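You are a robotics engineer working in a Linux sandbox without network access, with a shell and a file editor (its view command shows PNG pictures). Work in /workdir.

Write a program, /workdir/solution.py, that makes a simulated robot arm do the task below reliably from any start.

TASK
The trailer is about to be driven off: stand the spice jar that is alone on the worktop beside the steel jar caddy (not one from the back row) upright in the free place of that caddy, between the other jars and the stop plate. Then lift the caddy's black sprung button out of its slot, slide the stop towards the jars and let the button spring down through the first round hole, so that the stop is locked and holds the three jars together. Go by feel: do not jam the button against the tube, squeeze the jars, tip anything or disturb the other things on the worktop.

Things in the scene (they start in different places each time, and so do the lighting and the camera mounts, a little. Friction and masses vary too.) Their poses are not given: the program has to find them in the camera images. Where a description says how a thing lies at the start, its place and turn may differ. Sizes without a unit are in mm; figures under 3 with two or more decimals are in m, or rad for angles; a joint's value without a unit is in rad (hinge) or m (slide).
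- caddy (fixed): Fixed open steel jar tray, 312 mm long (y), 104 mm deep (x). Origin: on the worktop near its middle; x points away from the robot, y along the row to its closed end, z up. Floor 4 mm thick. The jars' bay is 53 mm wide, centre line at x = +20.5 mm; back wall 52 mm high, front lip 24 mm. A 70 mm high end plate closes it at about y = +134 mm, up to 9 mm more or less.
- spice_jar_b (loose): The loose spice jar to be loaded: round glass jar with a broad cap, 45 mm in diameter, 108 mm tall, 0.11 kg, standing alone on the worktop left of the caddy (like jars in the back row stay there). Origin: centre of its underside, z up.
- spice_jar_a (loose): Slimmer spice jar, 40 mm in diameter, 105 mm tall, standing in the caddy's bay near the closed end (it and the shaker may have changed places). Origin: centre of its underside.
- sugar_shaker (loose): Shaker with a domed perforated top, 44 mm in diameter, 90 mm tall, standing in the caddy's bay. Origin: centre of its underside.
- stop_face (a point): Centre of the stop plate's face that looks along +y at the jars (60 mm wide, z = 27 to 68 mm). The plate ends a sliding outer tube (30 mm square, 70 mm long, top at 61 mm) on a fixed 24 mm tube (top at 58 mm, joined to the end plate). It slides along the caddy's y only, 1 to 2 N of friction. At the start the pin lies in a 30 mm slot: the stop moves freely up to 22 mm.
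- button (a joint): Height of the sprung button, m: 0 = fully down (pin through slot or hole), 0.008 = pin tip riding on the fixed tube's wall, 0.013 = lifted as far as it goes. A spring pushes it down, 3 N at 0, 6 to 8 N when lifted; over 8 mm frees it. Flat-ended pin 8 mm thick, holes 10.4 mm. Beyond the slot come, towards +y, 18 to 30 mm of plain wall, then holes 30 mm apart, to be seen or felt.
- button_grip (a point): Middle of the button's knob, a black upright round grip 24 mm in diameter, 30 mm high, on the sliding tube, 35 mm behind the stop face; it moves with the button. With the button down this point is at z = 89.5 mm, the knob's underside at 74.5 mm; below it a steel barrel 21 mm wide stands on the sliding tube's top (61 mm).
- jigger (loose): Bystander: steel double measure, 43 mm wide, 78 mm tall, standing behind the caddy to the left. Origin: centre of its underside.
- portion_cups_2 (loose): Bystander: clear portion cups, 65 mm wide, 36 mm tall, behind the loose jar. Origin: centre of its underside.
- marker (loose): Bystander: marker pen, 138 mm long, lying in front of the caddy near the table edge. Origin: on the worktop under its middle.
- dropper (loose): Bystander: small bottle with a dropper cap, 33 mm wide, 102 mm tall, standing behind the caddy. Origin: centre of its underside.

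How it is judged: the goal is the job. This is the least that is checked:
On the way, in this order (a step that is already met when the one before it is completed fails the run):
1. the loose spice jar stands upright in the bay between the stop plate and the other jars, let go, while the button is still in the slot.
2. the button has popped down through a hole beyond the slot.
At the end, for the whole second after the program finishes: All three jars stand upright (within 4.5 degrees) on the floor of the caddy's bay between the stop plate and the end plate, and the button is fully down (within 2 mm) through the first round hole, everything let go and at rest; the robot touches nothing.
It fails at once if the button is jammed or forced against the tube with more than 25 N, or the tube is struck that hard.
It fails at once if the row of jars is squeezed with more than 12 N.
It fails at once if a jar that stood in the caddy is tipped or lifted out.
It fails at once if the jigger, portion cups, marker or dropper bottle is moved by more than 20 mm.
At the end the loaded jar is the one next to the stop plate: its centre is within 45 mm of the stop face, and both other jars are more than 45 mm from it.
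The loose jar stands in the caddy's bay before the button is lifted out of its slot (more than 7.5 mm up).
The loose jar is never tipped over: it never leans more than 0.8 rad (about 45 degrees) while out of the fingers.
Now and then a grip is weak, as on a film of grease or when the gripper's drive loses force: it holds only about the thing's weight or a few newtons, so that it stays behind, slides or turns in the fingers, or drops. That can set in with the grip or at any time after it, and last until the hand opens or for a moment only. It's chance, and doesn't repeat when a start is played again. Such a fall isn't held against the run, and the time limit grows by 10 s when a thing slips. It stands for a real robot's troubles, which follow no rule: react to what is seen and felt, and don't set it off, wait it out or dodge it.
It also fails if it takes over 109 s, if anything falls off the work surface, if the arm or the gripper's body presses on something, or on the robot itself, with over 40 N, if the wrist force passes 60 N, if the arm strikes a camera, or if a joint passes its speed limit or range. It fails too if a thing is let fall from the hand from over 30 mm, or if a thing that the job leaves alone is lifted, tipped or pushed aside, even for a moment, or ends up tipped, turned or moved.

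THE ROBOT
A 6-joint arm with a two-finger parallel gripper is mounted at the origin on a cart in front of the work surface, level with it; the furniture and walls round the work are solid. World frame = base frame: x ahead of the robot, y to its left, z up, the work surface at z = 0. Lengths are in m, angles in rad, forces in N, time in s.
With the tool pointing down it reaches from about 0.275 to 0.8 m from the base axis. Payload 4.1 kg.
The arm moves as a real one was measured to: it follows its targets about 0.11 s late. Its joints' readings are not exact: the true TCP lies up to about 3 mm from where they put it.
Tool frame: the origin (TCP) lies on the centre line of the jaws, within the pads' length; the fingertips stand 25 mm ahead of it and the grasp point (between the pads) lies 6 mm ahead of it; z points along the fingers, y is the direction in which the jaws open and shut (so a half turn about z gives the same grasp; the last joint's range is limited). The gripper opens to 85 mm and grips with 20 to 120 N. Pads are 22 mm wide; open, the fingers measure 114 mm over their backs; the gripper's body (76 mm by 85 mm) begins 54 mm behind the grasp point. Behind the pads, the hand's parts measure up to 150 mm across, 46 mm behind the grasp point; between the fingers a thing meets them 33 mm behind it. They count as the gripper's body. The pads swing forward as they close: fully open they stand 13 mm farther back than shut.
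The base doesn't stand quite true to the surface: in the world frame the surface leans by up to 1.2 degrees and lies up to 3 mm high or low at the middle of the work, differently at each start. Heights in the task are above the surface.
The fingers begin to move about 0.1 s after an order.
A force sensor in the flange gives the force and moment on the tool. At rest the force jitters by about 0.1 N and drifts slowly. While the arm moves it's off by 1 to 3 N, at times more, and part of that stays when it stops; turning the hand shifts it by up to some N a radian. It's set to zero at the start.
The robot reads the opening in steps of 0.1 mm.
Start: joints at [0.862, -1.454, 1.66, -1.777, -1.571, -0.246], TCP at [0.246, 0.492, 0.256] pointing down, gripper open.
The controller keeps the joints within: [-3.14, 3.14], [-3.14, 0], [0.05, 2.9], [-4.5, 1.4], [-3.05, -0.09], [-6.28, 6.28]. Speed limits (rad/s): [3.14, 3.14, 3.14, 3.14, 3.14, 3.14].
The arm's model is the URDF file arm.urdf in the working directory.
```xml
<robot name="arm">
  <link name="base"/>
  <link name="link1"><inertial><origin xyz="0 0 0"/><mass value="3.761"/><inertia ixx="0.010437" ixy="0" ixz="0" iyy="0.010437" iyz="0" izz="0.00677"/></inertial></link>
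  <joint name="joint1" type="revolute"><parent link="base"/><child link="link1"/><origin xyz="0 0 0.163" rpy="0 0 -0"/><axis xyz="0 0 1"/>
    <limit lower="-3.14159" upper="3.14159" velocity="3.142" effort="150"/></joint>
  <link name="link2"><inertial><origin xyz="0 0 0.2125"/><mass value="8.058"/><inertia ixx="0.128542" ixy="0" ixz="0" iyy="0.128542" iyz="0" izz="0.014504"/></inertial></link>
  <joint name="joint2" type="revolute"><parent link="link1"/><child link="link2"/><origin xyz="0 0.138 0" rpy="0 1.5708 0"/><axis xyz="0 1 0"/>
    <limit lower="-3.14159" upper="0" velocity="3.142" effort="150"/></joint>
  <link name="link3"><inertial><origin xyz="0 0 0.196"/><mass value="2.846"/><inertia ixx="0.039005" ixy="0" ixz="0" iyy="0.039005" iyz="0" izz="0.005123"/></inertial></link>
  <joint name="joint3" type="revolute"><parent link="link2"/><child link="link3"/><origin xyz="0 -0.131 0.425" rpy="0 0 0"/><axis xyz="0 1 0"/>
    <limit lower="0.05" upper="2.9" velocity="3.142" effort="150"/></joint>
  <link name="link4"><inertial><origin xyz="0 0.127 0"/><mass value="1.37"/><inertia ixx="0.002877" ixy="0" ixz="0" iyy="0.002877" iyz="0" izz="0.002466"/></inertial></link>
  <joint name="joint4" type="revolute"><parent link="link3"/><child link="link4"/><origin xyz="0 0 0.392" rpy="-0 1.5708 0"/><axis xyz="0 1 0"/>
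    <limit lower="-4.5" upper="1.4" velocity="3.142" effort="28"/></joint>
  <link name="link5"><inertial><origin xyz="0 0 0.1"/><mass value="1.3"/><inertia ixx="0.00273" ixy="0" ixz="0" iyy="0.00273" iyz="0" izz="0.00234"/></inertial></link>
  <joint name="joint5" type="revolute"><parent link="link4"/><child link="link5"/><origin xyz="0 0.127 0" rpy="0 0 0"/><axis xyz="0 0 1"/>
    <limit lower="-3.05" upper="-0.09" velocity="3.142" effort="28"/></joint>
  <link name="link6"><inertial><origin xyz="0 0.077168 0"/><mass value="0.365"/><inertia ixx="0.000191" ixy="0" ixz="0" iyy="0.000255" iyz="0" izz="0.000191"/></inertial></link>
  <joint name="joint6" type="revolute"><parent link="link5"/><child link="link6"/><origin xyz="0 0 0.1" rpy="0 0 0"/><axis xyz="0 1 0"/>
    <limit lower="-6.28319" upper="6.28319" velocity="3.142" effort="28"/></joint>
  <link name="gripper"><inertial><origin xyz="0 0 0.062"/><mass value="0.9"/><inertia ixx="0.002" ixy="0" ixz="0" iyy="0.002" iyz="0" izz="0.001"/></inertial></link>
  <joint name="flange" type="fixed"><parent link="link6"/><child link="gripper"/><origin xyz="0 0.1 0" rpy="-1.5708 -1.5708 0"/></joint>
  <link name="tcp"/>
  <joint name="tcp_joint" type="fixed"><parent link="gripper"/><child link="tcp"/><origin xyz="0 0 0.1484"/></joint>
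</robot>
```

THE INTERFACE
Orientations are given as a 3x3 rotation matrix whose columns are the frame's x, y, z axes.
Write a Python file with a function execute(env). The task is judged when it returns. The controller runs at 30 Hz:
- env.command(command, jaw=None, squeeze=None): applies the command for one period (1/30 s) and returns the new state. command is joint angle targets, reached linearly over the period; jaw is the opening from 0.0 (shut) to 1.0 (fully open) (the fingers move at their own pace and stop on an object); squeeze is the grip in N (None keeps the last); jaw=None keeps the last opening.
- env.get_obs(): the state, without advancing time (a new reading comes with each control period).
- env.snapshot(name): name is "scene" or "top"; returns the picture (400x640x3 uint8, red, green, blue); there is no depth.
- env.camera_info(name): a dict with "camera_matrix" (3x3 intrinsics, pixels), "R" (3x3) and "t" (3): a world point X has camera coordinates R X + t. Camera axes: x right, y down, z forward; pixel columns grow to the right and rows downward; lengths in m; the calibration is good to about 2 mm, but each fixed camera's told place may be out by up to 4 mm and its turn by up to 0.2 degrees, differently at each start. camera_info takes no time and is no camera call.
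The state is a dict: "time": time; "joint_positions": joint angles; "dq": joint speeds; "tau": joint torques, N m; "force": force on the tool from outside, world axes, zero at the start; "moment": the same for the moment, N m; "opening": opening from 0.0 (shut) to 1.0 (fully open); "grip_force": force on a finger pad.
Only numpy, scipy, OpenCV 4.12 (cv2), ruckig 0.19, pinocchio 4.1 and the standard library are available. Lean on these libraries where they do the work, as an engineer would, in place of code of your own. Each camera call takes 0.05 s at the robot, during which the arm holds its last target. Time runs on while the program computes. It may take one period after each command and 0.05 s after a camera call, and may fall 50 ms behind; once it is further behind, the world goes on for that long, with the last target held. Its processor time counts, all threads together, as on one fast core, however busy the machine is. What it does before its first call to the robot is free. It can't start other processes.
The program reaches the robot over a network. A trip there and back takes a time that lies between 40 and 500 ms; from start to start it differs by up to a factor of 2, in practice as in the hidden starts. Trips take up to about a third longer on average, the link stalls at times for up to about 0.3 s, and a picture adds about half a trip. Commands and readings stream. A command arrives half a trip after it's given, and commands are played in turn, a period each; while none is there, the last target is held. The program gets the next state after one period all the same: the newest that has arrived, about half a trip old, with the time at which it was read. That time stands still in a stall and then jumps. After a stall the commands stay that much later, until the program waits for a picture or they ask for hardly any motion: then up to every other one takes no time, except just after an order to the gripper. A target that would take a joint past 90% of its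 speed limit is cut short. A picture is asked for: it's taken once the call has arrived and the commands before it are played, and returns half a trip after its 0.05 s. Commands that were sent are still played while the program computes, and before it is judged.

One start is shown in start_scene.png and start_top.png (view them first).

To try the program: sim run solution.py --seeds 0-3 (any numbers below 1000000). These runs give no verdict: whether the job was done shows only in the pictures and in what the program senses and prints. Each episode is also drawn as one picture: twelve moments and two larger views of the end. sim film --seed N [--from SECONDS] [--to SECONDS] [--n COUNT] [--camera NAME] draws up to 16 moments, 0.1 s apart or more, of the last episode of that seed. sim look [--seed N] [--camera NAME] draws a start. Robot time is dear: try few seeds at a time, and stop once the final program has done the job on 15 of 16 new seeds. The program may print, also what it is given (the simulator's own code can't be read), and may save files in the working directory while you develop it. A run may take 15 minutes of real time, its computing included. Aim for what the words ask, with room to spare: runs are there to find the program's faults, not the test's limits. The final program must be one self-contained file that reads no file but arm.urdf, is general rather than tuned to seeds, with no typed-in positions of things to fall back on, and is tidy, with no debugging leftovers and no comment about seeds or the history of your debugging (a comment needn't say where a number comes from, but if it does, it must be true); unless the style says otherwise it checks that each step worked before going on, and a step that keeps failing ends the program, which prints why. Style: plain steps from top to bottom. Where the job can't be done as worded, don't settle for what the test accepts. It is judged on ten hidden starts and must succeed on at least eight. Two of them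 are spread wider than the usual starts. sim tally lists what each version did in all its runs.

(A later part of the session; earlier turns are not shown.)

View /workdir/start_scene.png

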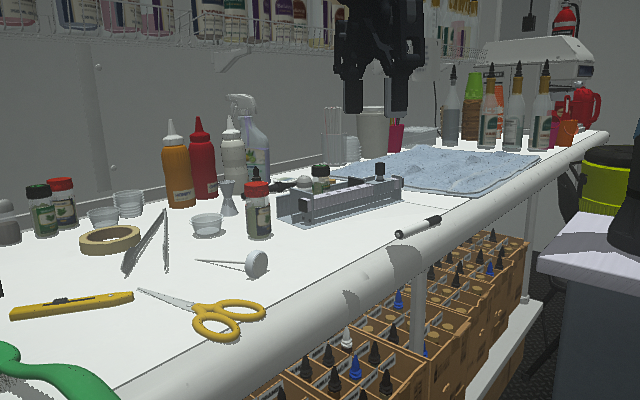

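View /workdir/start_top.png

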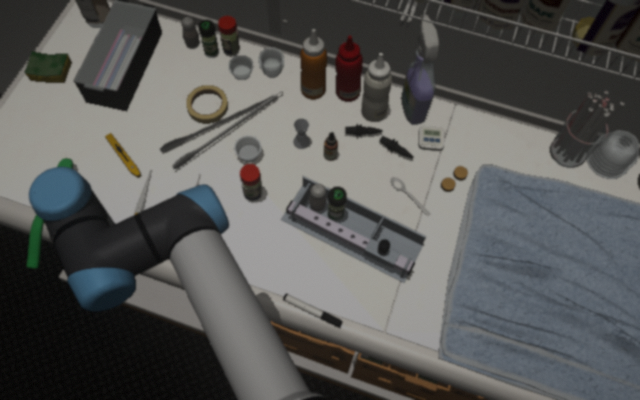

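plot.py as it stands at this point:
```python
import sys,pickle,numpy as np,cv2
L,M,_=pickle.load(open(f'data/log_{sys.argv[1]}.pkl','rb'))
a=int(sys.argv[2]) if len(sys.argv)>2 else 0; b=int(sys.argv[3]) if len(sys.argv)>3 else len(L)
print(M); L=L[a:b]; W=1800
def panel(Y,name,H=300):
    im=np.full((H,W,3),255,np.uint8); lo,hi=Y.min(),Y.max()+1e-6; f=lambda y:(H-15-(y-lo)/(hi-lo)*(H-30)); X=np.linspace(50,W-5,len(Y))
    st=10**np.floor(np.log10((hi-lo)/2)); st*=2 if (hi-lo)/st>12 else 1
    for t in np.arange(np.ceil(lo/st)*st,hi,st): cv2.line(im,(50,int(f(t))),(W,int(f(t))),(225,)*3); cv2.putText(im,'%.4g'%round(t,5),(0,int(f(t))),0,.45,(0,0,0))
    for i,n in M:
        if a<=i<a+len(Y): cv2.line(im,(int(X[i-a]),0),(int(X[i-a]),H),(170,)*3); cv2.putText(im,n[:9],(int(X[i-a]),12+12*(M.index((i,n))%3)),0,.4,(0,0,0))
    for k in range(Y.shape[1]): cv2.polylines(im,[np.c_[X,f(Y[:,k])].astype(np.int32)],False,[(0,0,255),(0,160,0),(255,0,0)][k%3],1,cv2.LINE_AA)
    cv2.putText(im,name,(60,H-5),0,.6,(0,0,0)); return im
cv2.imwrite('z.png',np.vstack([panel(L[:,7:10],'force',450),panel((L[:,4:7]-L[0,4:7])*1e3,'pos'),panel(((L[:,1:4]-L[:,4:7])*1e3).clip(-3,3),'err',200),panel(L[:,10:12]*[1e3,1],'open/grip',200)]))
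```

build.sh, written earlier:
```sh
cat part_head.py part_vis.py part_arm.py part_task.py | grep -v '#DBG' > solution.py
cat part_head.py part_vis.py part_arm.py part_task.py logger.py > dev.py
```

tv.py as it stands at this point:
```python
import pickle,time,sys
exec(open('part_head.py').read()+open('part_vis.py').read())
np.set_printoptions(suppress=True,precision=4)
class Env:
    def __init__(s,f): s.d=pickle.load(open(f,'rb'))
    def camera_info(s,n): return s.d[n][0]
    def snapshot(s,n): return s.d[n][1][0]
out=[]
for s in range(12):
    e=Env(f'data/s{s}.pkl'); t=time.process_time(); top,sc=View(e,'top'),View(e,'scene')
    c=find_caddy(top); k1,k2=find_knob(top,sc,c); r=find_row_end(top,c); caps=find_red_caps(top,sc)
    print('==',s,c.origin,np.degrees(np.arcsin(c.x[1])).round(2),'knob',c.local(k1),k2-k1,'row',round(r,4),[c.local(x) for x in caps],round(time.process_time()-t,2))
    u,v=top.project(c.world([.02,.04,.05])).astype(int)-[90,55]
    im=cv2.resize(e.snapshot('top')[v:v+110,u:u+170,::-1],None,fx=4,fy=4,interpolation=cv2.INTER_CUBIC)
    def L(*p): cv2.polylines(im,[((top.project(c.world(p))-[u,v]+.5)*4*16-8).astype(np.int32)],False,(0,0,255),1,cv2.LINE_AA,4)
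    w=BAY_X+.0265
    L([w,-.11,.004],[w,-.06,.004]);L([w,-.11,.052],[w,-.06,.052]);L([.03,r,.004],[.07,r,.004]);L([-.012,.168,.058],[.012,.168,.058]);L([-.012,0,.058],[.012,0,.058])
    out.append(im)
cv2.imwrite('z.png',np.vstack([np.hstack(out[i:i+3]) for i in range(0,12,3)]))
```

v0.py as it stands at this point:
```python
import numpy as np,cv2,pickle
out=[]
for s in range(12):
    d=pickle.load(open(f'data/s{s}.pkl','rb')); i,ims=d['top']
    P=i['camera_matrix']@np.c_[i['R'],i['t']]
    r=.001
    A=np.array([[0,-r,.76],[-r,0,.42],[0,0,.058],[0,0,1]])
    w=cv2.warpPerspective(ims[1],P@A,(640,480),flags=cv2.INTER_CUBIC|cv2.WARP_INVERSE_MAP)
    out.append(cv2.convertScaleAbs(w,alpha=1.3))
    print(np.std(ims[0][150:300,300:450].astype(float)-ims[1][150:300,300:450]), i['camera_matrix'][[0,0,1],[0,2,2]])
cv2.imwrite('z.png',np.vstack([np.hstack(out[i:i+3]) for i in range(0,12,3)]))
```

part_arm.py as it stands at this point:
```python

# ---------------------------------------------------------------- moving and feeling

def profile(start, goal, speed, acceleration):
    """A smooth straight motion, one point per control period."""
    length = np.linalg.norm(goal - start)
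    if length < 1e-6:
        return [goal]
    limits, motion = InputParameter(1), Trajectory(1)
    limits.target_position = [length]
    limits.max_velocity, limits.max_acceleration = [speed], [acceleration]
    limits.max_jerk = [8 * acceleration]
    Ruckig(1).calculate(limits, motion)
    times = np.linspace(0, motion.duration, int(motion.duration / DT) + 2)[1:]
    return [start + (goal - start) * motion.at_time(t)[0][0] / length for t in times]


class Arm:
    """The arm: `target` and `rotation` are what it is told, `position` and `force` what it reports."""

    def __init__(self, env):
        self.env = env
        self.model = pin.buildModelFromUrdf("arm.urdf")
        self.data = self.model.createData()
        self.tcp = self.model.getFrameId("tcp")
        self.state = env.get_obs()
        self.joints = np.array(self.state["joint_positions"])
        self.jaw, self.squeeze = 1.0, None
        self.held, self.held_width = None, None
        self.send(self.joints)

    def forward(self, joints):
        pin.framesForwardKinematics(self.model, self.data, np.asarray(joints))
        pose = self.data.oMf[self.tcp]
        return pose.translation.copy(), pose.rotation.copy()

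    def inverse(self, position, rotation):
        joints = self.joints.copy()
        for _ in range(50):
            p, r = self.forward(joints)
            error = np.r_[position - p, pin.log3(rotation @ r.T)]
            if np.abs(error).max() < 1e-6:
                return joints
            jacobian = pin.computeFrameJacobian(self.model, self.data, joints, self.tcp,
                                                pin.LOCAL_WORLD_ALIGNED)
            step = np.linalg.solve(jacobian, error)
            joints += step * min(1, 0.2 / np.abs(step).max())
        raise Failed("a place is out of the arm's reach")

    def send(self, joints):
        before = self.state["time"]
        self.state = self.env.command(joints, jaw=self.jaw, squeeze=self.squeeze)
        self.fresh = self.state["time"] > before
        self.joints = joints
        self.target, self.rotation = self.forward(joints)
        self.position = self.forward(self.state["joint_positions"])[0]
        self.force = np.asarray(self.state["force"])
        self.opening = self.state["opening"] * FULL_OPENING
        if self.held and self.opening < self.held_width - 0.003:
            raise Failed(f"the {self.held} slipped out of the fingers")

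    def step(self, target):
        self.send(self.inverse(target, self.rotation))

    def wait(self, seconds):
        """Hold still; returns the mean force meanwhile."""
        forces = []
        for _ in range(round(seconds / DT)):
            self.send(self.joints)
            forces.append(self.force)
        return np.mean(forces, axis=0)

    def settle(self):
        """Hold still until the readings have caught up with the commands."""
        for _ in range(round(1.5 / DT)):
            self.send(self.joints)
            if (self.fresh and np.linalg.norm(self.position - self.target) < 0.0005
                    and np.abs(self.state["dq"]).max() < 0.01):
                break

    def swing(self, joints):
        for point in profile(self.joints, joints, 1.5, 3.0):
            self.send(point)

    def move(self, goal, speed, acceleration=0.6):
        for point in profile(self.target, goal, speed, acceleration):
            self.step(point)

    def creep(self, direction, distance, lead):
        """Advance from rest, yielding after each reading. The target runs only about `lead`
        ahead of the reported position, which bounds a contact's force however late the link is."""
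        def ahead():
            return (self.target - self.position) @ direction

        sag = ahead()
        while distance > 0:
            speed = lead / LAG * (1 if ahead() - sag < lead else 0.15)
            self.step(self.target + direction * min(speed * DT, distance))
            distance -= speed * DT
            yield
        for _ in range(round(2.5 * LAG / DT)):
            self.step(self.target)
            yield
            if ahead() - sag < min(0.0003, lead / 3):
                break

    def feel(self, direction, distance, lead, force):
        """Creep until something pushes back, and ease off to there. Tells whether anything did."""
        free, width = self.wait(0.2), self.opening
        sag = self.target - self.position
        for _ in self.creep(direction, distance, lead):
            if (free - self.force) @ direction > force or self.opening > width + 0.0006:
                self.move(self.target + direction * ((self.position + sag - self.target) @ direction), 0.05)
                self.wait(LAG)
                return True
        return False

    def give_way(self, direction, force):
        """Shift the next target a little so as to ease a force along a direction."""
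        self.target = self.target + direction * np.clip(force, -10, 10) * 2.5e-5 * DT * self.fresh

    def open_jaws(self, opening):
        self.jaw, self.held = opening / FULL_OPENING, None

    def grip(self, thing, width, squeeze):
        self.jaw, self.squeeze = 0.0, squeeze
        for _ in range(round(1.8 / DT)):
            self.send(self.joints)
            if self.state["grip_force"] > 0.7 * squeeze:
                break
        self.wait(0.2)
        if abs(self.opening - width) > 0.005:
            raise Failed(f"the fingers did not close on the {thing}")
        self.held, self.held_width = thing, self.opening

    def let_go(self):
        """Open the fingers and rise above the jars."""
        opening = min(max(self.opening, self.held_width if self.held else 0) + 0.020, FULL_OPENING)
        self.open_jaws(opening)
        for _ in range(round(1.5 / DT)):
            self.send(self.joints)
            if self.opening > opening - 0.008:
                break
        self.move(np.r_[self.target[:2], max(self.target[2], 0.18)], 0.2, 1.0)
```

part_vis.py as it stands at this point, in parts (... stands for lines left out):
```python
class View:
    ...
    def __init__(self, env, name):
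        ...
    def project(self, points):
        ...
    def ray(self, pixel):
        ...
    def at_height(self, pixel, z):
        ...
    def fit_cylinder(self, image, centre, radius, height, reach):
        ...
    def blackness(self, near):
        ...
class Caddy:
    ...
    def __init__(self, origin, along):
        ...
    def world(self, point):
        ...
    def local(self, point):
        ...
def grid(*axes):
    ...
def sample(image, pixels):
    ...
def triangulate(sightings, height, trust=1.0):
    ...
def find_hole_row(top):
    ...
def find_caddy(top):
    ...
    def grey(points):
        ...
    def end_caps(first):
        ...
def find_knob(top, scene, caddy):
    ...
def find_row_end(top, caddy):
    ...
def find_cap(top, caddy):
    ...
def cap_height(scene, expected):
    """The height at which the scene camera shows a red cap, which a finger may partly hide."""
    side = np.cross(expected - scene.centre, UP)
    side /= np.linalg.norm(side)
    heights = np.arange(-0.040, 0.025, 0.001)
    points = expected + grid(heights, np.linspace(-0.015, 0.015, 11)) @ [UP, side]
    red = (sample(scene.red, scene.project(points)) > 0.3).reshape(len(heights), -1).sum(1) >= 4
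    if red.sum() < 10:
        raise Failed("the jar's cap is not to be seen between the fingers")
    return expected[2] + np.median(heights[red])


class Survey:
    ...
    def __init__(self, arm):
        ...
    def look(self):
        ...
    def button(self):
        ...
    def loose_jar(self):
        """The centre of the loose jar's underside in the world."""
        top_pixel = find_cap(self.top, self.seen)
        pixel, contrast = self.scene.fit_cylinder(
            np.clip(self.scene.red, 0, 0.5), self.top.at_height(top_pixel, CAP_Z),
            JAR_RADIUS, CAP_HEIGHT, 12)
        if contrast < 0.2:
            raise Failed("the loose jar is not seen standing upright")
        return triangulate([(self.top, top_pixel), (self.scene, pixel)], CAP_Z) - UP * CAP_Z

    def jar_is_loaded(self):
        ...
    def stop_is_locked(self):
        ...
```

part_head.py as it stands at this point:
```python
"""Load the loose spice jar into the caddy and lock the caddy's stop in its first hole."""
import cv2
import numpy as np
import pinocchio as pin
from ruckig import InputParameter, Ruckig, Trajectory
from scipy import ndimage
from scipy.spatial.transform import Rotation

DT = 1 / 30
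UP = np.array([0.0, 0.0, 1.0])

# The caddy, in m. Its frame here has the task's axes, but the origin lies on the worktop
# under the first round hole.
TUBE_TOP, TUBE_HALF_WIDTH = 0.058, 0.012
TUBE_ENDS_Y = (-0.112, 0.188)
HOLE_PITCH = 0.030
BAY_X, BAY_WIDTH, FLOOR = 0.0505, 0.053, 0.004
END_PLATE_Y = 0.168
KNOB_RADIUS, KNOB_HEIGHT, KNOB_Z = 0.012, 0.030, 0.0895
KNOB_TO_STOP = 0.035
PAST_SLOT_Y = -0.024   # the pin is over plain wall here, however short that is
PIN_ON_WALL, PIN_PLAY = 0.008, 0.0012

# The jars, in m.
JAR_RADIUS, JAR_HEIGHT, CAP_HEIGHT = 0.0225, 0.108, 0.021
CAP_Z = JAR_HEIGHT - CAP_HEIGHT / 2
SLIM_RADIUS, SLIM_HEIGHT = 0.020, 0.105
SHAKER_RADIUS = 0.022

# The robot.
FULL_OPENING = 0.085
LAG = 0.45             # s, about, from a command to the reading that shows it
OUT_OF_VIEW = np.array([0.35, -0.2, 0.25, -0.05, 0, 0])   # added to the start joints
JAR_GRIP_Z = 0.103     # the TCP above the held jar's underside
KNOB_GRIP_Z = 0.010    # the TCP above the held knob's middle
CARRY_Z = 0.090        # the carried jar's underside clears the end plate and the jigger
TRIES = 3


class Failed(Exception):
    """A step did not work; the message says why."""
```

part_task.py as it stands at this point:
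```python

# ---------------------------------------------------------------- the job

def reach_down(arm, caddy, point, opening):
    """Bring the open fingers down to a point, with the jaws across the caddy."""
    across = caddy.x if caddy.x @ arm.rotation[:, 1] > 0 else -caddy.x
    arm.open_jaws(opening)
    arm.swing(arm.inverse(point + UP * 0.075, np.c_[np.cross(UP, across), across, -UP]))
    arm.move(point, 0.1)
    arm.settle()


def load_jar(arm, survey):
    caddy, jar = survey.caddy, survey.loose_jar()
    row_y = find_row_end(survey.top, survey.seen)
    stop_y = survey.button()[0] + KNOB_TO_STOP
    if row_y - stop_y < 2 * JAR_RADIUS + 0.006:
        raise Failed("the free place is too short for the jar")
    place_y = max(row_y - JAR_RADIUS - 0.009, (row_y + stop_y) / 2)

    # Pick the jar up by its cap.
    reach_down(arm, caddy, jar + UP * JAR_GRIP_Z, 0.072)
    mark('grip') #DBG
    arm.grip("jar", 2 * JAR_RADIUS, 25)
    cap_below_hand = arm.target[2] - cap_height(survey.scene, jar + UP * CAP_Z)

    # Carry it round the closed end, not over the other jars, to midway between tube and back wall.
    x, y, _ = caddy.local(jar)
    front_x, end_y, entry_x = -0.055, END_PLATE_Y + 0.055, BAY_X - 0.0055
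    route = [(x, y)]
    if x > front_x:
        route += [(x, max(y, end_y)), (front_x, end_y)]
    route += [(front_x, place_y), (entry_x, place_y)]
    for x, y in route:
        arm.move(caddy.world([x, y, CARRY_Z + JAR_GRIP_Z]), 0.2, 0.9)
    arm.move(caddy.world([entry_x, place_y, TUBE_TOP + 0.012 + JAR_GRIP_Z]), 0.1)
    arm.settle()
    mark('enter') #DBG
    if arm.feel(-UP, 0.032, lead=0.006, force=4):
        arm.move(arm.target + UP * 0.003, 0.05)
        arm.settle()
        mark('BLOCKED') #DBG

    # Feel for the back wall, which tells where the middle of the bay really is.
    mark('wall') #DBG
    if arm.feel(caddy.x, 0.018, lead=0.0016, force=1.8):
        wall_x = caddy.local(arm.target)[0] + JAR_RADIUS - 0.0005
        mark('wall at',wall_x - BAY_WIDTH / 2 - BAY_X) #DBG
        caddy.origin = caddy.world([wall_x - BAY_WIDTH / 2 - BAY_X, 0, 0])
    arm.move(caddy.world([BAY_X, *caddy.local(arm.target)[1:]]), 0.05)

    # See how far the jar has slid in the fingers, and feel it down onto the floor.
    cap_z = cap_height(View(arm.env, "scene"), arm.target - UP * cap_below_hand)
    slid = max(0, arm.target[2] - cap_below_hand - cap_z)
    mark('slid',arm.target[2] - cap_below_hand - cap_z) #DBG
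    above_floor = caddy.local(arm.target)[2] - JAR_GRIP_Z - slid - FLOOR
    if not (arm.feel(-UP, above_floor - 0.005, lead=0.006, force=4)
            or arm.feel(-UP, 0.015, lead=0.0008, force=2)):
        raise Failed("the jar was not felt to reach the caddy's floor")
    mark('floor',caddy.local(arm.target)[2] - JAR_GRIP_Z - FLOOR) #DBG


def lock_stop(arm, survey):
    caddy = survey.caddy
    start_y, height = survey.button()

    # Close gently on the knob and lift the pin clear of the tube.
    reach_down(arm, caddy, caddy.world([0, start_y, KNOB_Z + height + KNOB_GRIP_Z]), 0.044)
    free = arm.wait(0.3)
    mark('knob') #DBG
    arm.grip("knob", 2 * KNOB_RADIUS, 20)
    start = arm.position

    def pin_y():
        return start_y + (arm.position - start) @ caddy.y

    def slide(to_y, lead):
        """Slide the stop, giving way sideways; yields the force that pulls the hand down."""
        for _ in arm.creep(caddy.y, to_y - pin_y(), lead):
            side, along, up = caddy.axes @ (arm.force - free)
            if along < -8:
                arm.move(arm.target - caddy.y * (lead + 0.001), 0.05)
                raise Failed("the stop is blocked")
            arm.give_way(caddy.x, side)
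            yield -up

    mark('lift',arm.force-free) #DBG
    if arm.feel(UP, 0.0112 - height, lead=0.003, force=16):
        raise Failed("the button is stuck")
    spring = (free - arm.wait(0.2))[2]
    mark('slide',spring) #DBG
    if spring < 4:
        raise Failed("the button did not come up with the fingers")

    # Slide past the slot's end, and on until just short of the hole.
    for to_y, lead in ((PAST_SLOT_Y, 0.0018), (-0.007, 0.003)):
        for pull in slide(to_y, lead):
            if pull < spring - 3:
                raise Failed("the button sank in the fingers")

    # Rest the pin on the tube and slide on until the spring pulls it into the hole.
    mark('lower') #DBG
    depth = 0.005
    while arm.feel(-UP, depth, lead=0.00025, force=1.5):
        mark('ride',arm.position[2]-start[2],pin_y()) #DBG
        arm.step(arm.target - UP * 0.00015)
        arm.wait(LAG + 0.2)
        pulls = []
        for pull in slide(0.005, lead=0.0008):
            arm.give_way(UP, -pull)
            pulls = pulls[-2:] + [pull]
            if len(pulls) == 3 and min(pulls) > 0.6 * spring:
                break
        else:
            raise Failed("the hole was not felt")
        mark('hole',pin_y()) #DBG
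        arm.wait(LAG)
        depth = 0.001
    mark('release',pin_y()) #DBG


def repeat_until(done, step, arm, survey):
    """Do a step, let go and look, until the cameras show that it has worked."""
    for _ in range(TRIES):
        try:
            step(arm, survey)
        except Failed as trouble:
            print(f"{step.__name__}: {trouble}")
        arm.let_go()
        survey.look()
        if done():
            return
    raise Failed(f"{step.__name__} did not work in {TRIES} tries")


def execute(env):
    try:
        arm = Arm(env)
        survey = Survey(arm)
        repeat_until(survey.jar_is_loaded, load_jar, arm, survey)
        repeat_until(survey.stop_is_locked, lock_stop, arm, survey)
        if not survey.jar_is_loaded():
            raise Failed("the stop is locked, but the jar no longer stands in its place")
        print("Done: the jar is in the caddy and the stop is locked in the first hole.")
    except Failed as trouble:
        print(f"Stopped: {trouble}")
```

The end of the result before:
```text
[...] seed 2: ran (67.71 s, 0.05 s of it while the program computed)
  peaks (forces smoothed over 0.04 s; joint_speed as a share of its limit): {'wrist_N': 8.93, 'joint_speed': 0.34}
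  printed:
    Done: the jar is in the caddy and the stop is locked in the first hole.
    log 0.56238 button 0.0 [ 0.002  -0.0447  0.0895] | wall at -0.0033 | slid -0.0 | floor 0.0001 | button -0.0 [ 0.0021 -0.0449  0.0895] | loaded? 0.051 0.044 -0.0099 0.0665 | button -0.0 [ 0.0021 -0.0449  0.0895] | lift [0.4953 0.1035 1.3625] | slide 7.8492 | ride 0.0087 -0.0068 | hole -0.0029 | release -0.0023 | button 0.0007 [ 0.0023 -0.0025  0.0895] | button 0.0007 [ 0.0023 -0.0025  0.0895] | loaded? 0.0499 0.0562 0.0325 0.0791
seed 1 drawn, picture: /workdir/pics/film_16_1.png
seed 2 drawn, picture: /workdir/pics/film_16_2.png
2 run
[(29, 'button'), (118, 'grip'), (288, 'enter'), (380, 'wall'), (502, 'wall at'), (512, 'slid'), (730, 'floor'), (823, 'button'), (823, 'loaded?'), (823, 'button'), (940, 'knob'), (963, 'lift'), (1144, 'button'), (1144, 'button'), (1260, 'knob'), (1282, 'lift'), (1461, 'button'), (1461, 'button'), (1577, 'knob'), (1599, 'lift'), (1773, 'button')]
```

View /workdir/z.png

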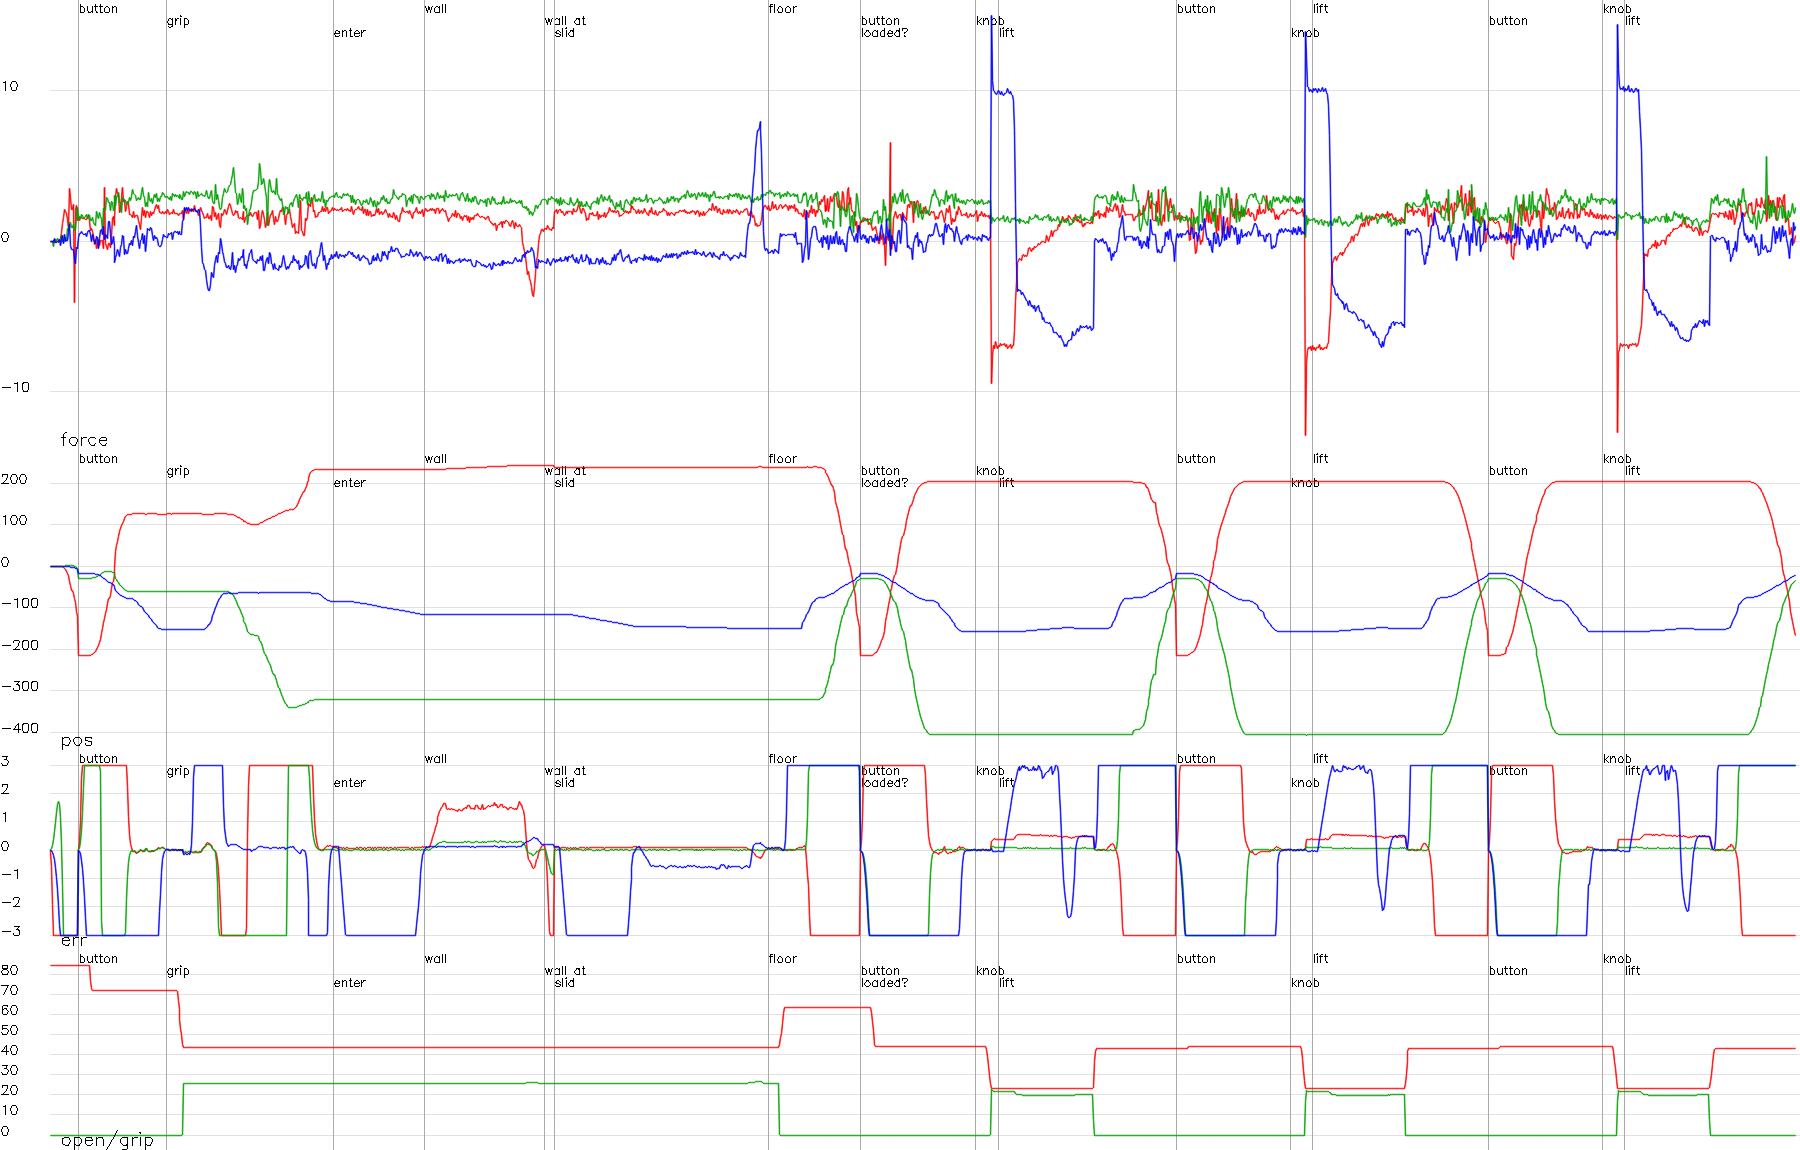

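```bash
cd /workdir; cat > t2.py <<'E'
import pickle
exec(open('part_head.py').read()+open('part_vis.py').read())
np.set_printoptions(suppress=True,precision=2,linewidth=200)
class Env:
    def __init__(s,f): s.d=pickle.load(open(f,'rb'))
    def camera_info(s,n): return s.d[n][0]
    def snapshot(s,n): return s.d[n][1][0]
for s in range(12):
    e=Env(f'data/s{s}.pkl'); top,sc=View(e,'top'),View(e,'scene'); c=find_caddy(top); o=[]
    for end in TUBE_ENDS_Y:
        ys=np.arange(-.008,.008,.00025); f=lambda d:sample(top.grey,top.project(c.world(grid(np.linspace(-.008,.008,9),end+ys+d,[TUBE_TOP])))).reshape(9,-1).mean(0)
        o+=[ys[f(0).argmin()],ys[((f(-.001)-f(.001))*np.sign(end)).argmax()]]
    o=np.array(o)*1e3; print(s,o,np.array([(o[0]+o[2])/2,(o[1]+o[3])/2,o[2]-o[0],o[3]-o[1]]))
L,M,_=pickle.load(open('data/log_0.60153.pkl','rb'))
print(L[200:520:6][:,[7,8,9,12,13,14]]); print(L[930:1040:5][:,[7,8,9,12,13,14]])
E
python3 t2.py; python3 plot.py 0.56238 1000
```

View /workdir/z.png

```text
0 [-0.75  2.    0.   -2.75] [-0.37 -0.37  0.75 -4.75]
1 [ 1.    3.25 -1.   -3.5 ] [ 0.   -0.12 -2.   -6.75]
2 [-0.75  2.25 -0.5  -3.  ] [-0.62 -0.37  0.25 -5.25]
3 [ 1.25  3.5  -2.25 -4.75] [-0.5  -0.62 -3.5  -8.25]
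4 [-1.    1.75 -1.75 -4.25] [-1.37 -1.25 -0.75 -6.  ]
5 [ 0.5   3.25 -0.5  -3.5 ] [ 0.   -0.12 -1.   -6.75]
6 [-1.25  2.   -0.5  -3.25] [-0.87 -0.62  0.75 -5.25]
7 [-0.25  2.5   0.   -2.75] [-0.12 -0.12  0.25 -5.25]
8 [ 0.25  2.75 -0.75 -3.  ] [-0.25 -0.12 -1.   -5.75]
9 [-0.75  2.   -0.5  -3.5 ] [-0.62 -0.75  0.25 -5.5 ]
10 [ 1.    3.5  -0.25 -3.  ] [ 0.38  0.25 -1.25 -6.5 ]
11 [-0.5   2.25 -2.25 -4.75] [-1.37 -1.25 -1.75 -7.  ]
[[ 1.63  2.14 -1.8  -0.1   0.02 -0.03]
 [ 1.61  3.08 -1.15  0.02  0.02 -0.02]
 [ 2.04  3.96 -1.32  0.17  0.04 -0.04]
 [ 1.43  3.8  -1.97  0.04  0.01 -0.02]
 [ 1.78  3.77 -0.88  0.11  0.03 -0.02]
 [ 1.27  4.13 -1.85  0.03 -0.   -0.02]
 [ 2.21  2.42 -1.29 -0.04 -0.01 -0.02]
 [ 2.06  1.8  -1.81 -0.1  -0.02 -0.03]
 [ 1.18  2.81 -1.26 -0.01  0.16 -0.02]
 [ 2.68  2.81 -1.64  0.01 -0.19 -0.02]
 [ 1.36  3.25 -1.    0.03  0.01 -0.03]
 [ 2.88  2.77 -1.3   0.06 -0.16 -0.03]
 [ 1.66  2.62 -1.1   0.03 -0.01 -0.02]
 [ 1.99  2.57 -1.26  0.02  0.   -0.02]
 [ 1.91  2.9  -1.17  0.03  0.01 -0.03]
 [ 2.06  3.13 -1.01  0.04  0.   -0.03]
 [ 2.22  2.84 -1.    0.04  0.   -0.03]
 [ 2.15  3.16 -0.87  0.04  0.   -0.03]
 [ 1.79  2.56 -1.06  0.04  0.01 -0.03]
 [ 2.08  2.72 -1.3   0.04  0.   -0.03]
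 [ 2.12  2.57 -1.17  0.03  0.01 -0.03]
 [ 1.62  2.67 -1.52  0.03  0.01 -0.03]
 [ 2.14  2.26 -1.31  0.03 -0.   -0.03]
 [ 1.8   2.77 -0.72  0.03  0.   -0.03]
 [ 1.59  2.57 -0.72  0.04  0.01 -0.03]
 [ 1.78  3.09 -0.67  0.04  0.   -0.03]
 [ 1.81  2.97 -0.92  0.03  0.   -0.02]
 [ 1.97  2.32 -0.86  0.03  0.   -0.03]
 [ 1.5   2.52 -0.77  0.03  0.01 -0.02]
 [ 1.83  2.71 -0.9   0.04  0.   -0.03]
 [ 1.95  2.84 -1.28  0.03  0.01 -0.03]
 [ 2.13  2.75 -1.07  0.03 -0.   -0.03]
 [ 2.18  2.99 -1.02  0.03 -0.   -0.03]
 [ 2.03  2.91 -0.82  0.03  0.   -0.03]
 [ 1.56  2.87 -1.48  0.03  0.   -0.02]
 [ 1.77  3.04 -1.49  0.03  0.01 -0.03]
 [ 1.77  2.67 -1.13  0.03  0.   -0.02]
 [ 1.62  2.66 -1.29  0.03  0.01 -0.02]
 [ 1.42  2.53 -1.42  0.03  0.   -0.02]
 [ 1.81  2.53 -1.34  0.03 -0.   -0.03]
 [ 1.57  2.55 -1.58  0.03  0.01 -0.02]
 [ 1.36  2.72 -1.51  0.03  0.01 -0.01]
 [ 1.18  2.47 -1.63  0.02  0.01 -0.01]
 [ 1.29  2.45 -1.4   0.03  0.01 -0.01]
 [ 1.35  2.66 -1.48  0.03  0.   -0.01]
 [ 1.34  2.72 -1.5   0.03  0.01 -0.02]
 [ 0.99  2.55 -1.35  0.03  0.01 -0.01]
 [-0.7   2.28 -1.06 -0.1   0.64 -0.03]
 [-2.66  1.95 -0.69 -0.24  1.35 -0.04]
 [-1.33  2.36 -1.7  -0.15  0.88 -0.04]
 [ 0.77  2.73 -1.38 -0.03  0.27 -0.02]
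 [ 0.93  2.85 -1.38 -0.03  0.26 -0.03]
 [ 1.99  2.78 -1.28  0.03  0.01 -0.03]
 [ 2.1   2.91 -1.1   0.03  0.   -0.03]]
[[ 1.72  2.42  0.22  0.02 -0.   -0.02]
 [ 1.8   2.71  0.24  0.03 -0.01 -0.02]
 [ 1.81  2.72  0.25  0.03 -0.   -0.03]
 [ 1.7   2.55  0.14  0.02 -0.   -0.03]
 [ 1.62  2.47  0.23  0.02 -0.01 -0.02]
 [ 1.74  2.69  0.24  0.03 -0.01 -0.02]
 [-6.71  1.44  9.8  -0.39  2.64 -0.09]
 [-6.82  1.51  9.77 -0.39  2.62 -0.09]
 [-7.03  1.33  9.84 -0.39  2.62 -0.08]
 [-6.88  1.21  9.93 -0.39  2.63 -0.09]
 [-4.03  1.38  2.44 -0.36  1.86 -0.06]
 [-1.13  1.14 -3.32 -0.34  1.   -0.04]
 [-1.    1.21 -3.71 -0.34  0.92 -0.03]
 [-0.44  1.63 -3.95 -0.33  0.85 -0.03]
 [-0.39  1.55 -4.3  -0.32  0.8  -0.03]
 [-0.24  1.44 -4.63 -0.32  0.71 -0.03]
 [-0.13  1.66 -5.35 -0.32  0.65 -0.02]
 [ 0.26  1.35 -5.4  -0.31  0.57 -0.02]
 [ 0.71  1.37 -6.1  -0.31  0.47 -0.02]
 [ 0.98  1.22 -6.39 -0.31  0.39 -0.02]
 [ 1.28  1.21 -6.99 -0.3   0.33 -0.03]
 [ 1.65  1.04 -6.59 -0.29  0.28 -0.02]]
[(29, 'button'), (127, 'grip'), (307, 'enter'), (411, 'wall'), (517, 'wall at'), (527, 'slid'), (763, 'floor'), (855, 'button'), (855, 'loaded?'), (855, 'button'), (973, 'knob'), (999, 'lift'), (1108, 'slide'), (1401, 'lower'), (1562, 'ride'), (1674, 'hole'), (1765, 'release'), (1859, 'button'), (1859, 'button'), (1859, 'loaded?')]
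```

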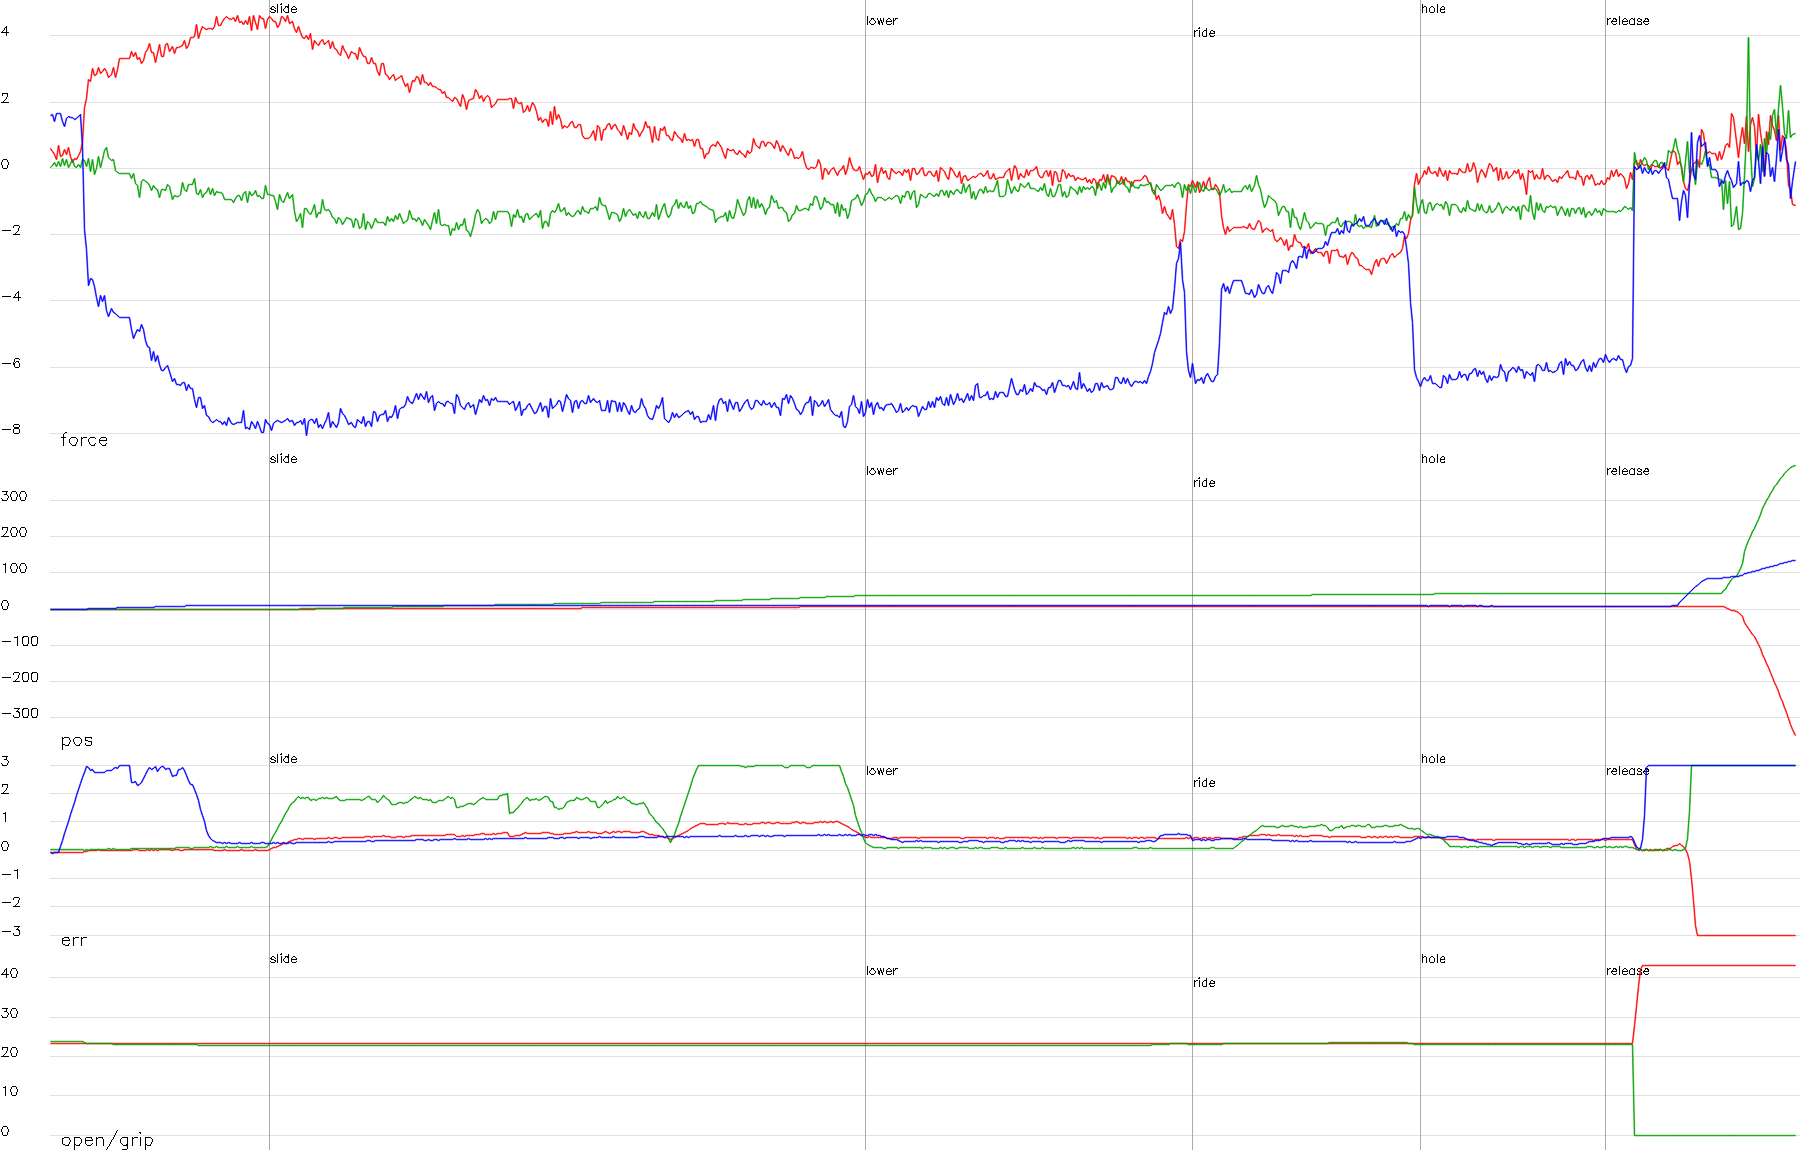

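```bash
cd /workdir; python3 - <<'E'
def rep(f,*prs):
    s=open(f).read()
    for a,b in prs:
        assert s.count(a)==1,a
        s=s.replace(a,b)
    open(f,'w').write(s)
rep('part_arm.py',('''        """Creep until something pushes back, and ease off to there. Tells whether anything did."""
        free, width = self.wait(0.2), self.opening
''','''        """Creep until something pushes back, and ease off to there. Tells whether anything did.
        The force is compared with that of the last second, because the sensor drifts."""
        recent, width = [self.wait(0.2)] * 30, self.opening
'''),('''            if (free - self.force) @ direction > force or self.opening > width + 0.0006:
                self.move(self.target + direction * ((self.position + sag - self.target) @ direction), 0.05)
''','''            recent = recent[1:] + [self.force]
            pushed = (np.median(recent, axis=0) - self.force) @ direction > force
            pried_open = self.opening > width + 0.0006
            if pushed or pried_open:
                if pried_open: mark('PRIED',self.opening) #DBG
                overrun = (self.target - self.position - sag) @ direction
                self.move(self.target - direction * overrun, 0.05)
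'''),('''    def grip(self''','''    def centre_jaws(self, width):
        """Close slowly round a fixed thing; if one finger meets it early, move over by the slack."""
        free, across = self.wait(0.2), self.rotation[:, 1]
        for opening in np.linspace(width + 0.011, width - 0.001, 55):
            self.open_jaws(opening)
            self.send(self.joints)
            push = (self.force - free) @ across
            if abs(push) > 2.5:
                mark('centre',push,self.opening) #DBG
                self.open_jaws(self.opening)
                slack = max(0, self.opening - width) / 2
                self.move(self.target + across * np.sign(push) * slack, 0.05)
                self.wait(0.2)
                return

    def grip(self'''))
rep('part_vis.py',('''    """The height at which the scene camera shows a red cap, which a finger may partly hide."""''','''    """The height at which the scene camera shows a held jar's cap; None if it is hidden."""'''),
('''    if red.sum() < 10:
        raise Failed("the jar's cap is not to be seen between the fingers")
    return expected[2] + np.median(heights[red])''','''    return expected[2] + np.median(heights[red]) if red.sum() >= 10 else None'''),
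('''"""The centre of the loose jar's underside in the world."""''','''"""The centre of the loose jar's underside, and its cap's height in the scene camera."""'''),
('contrast < 0.2:','contrast < 0.12:'),
('''        return triangulate([(self.top, top_pixel), (self.scene, pixel)], CAP_Z) - UP * CAP_Z
''','''        sightings = [(self.top, top_pixel), (self.scene, pixel)]
        return triangulate(sightings, CAP_Z) - UP * CAP_Z, triangulate(sightings, CAP_Z, trust=0)[2]
'''))
rep('part_head.py',('PIN_ON_WALL, PIN_PLAY = 0.008, 0.0012','PIN_ON_WALL = 0.008'))
rep('part_task.py',('    caddy, jar = survey.caddy, survey.loose_jar()\n','    caddy = survey.caddy\n    jar, cap_z = survey.loose_jar()\n'),
('cap_height(survey.scene, jar + UP * CAP_Z)','cap_z'),
('slid = max(0,','slid = 0 if cap_z is None else max(0,'),
("mark('slid',arm.target[2] - cap_below_hand - cap_z)","mark('slid',arm.target[2] - cap_below_hand - (cap_z or 0))"),
("mark('BLOCKED')","mark('BLOCKED',1)"),
('above_floor - 0.005','above_floor - 0.004'),('0.015, lead=0.0008','0.015, lead=0.001'),
('''    arm.grip("knob"''','''    arm.centre_jaws(2 * KNOB_RADIUS)
    arm.grip("knob"'''),
('''    if arm.feel(UP, 0.0112 - height, lead=0.003, force=16):
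        raise Failed("the button is stuck")
''','''    for _ in arm.creep(UP, 0.0112 - height, lead=0.003):
        side, _, up = caddy.axes @ (arm.force - free)
        if up < -14:
            raise Failed("the button is stuck")
        arm.give_way(caddy.x, side)
'''),
('lead=0.00025','lead=0.00035'),
('''        arm.step(arm.target - UP * 0.00015)
''','''        arm.step(arm.target - UP * 0.00025)
'''),('min(pulls) > 0.6 * spring','min(pulls) > 0.65 * spring'),('depth = 0.001\n','depth = 0.0008\n'))
E
sh build.sh; sim run dev.py --seeds 1; sim run dev.py --seeds 3-6
```

```text
seed 1: ran (62.3 s)
  peaks (forces smoothed over 0.04 s; joint_speed as a share of its limit): {'wrist_N': 14.94, 'joint_speed': 0.37}
  printed:
    Done: the jar is in the caddy and the stop is locked in the first hole.
    log 0.60153 button 0.0 [-0.0014 -0.034   0.0895] | wall at -0.0002 | slid 0.0025 | floor 0.0003 | button 0.0 [-0.0014 -0.034   0.0895] | loaded? 0.0516 0.0423 0.001 0.0744 | button 0.0 [-0.0014 -0.034   0.0895] | lift [-10.7185  -1.2718  10.5689] | slide 8.0817 | ride 0.0084 -0.0069 | hole 0.0001 | release 0.0007 | button 0.0004 [-0.0014  0.0003  0.0895] | button 0.0004 [-0.0014  0.0003  0.0895] | loaded? 0.0528 0.057 0.0353 0.0799
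seed 1 drawn, picture: /workdir/pics/film_17_1.png
1 run
seed 3: ran (65.98 s, 0.05 s of it while the program computed)
  peaks (forces smoothed over 0.04 s; joint_speed as a share of its limit): {'wrist_N': 10.03, 'joint_speed': 0.35}
  printed:
    Done: the jar is in the caddy and the stop is locked in the first hole.
    log 0.57962 button 0.0 [-0.001  -0.0499  0.0895] | wall at -0.0023 | slid -0.0015 | floor -0.0014 | button 0.0 [-0.001  -0.0499  0.0895] | loaded? 0.0495 0.0424 -0.0149 0.0752 | button 0.0 [-0.001  -0.0499  0.0895] | lift [-5.3593 -0.1352  6.0389] | slide 7.7865 | ride 0.0085 -0.0069 | hole -0.0009 | release -0.0002 | button -0.0001 [-0.0004 -0.0008  0.0895] | button -0.0001 [-0.0004 -0.0008  0.0895] | loaded? 0.048 0.0569 0.0342 0.0797
seed 4: ran (70.15 s, 0.05 s of it while the program computed)
  peaks (forces smoothed over 0.04 s; joint_speed as a share of its limit): {'wrist_N': 10.08, 'joint_speed': 0.34}
  printed:
    Done: the jar is in the caddy and the stop is locked in the first hole.
    log 0.58529 button 0.0 [-0.0012 -0.0373  0.0895] | wall at 0.0001 | slid -0.0 | floor 0.0004 | button -0.0001 [-0.0016 -0.0372  0.0895] | loaded? 0.0517 0.0436 -0.0022 0.0778 | button -0.0001 [-0.0016 -0.0372  0.0895] | lift [-6.4772  0.2757  7.1618] | slide 7.5843 | ride 0.0081 -0.007 | hole -0.0022 | release -0.0014 | button -0.0017 [-0.0012 -0.0019  0.0895] | button -0.0017 [-0.0012 -0.0019  0.0895] | loaded? 0.0516 0.0571 0.0331 0.0816
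seed 5: ran (65.02 s, 0.05 s of it while the program computed)
  peaks (forces smoothed over 0.04 s; joint_speed as a share of its limit): {'wrist_N': 7.83, 'joint_speed': 0.32}
  printed:
    Done: the jar is in the caddy and the stop is locked in the first hole.
    log 0.60322 button 0.0 [-0.0007 -0.0383  0.0895] | wall at -0.0014 | slid -0.001 | floor -0.0004 | button -0.0001 [-0.001  -0.0384  0.0895] | loaded? 0.0508 0.0439 -0.0034 0.0686 | button -0.0001 [-0.001  -0.0384  0.0895] | lift [-1.0199  0.3663  1.5843] | slide 7.6467 | ride 0.0087 -0.0068 | hole -0.0006 | release 0.0 | button 0.0004 [-0.0013 -0.0005  0.0895] | button 0.0004 [-0.0013 -0.0005  0.0895] | loaded? 0.0502 0.0561 0.0345 0.0765
seed 6: ran (61.43 s, 0.05 s of it while the program computed)
  peaks (forces smoothed over 0.04 s; joint_speed as a share of its limit): {'wrist_N': 16.24, 'joint_speed': 0.33}
  printed:
    Done: the jar is in the caddy and the stop is locked in the first hole.
    log 0.59635 button 0.0 [-0.0021 -0.0386  0.0895] | wall at -0.0033 | slid -0.001 | floor -0.0018 | button 0.0 [-0.0021 -0.0386  0.0895] | loaded? 0.0528 0.038 -0.0036 0.0705 | button 0.0 [-0.0021 -0.0386  0.0895] | lift [-12.527   -0.3214   9.8476] | slide 7.6353 | ride 0.0084 -0.0069 | hole -0.0021 | release -0.0014 | button 0.0001 [-0.002  -0.0016  0.0895] | button 0.0001 [-0.002  -0.0016  0.0895] | loaded? 0.054 0.0574 0.0334 0.0772
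seed 3 drawn, picture: /workdir/pics/film_21_3.png
seed 4 drawn, picture: /workdir/pics/film_21_4.png
seed 5 drawn, picture: /workdir/pics/film_21_5.png
seed 6 drawn, picture: /workdir/pics/film_21_6.png
4 run
```

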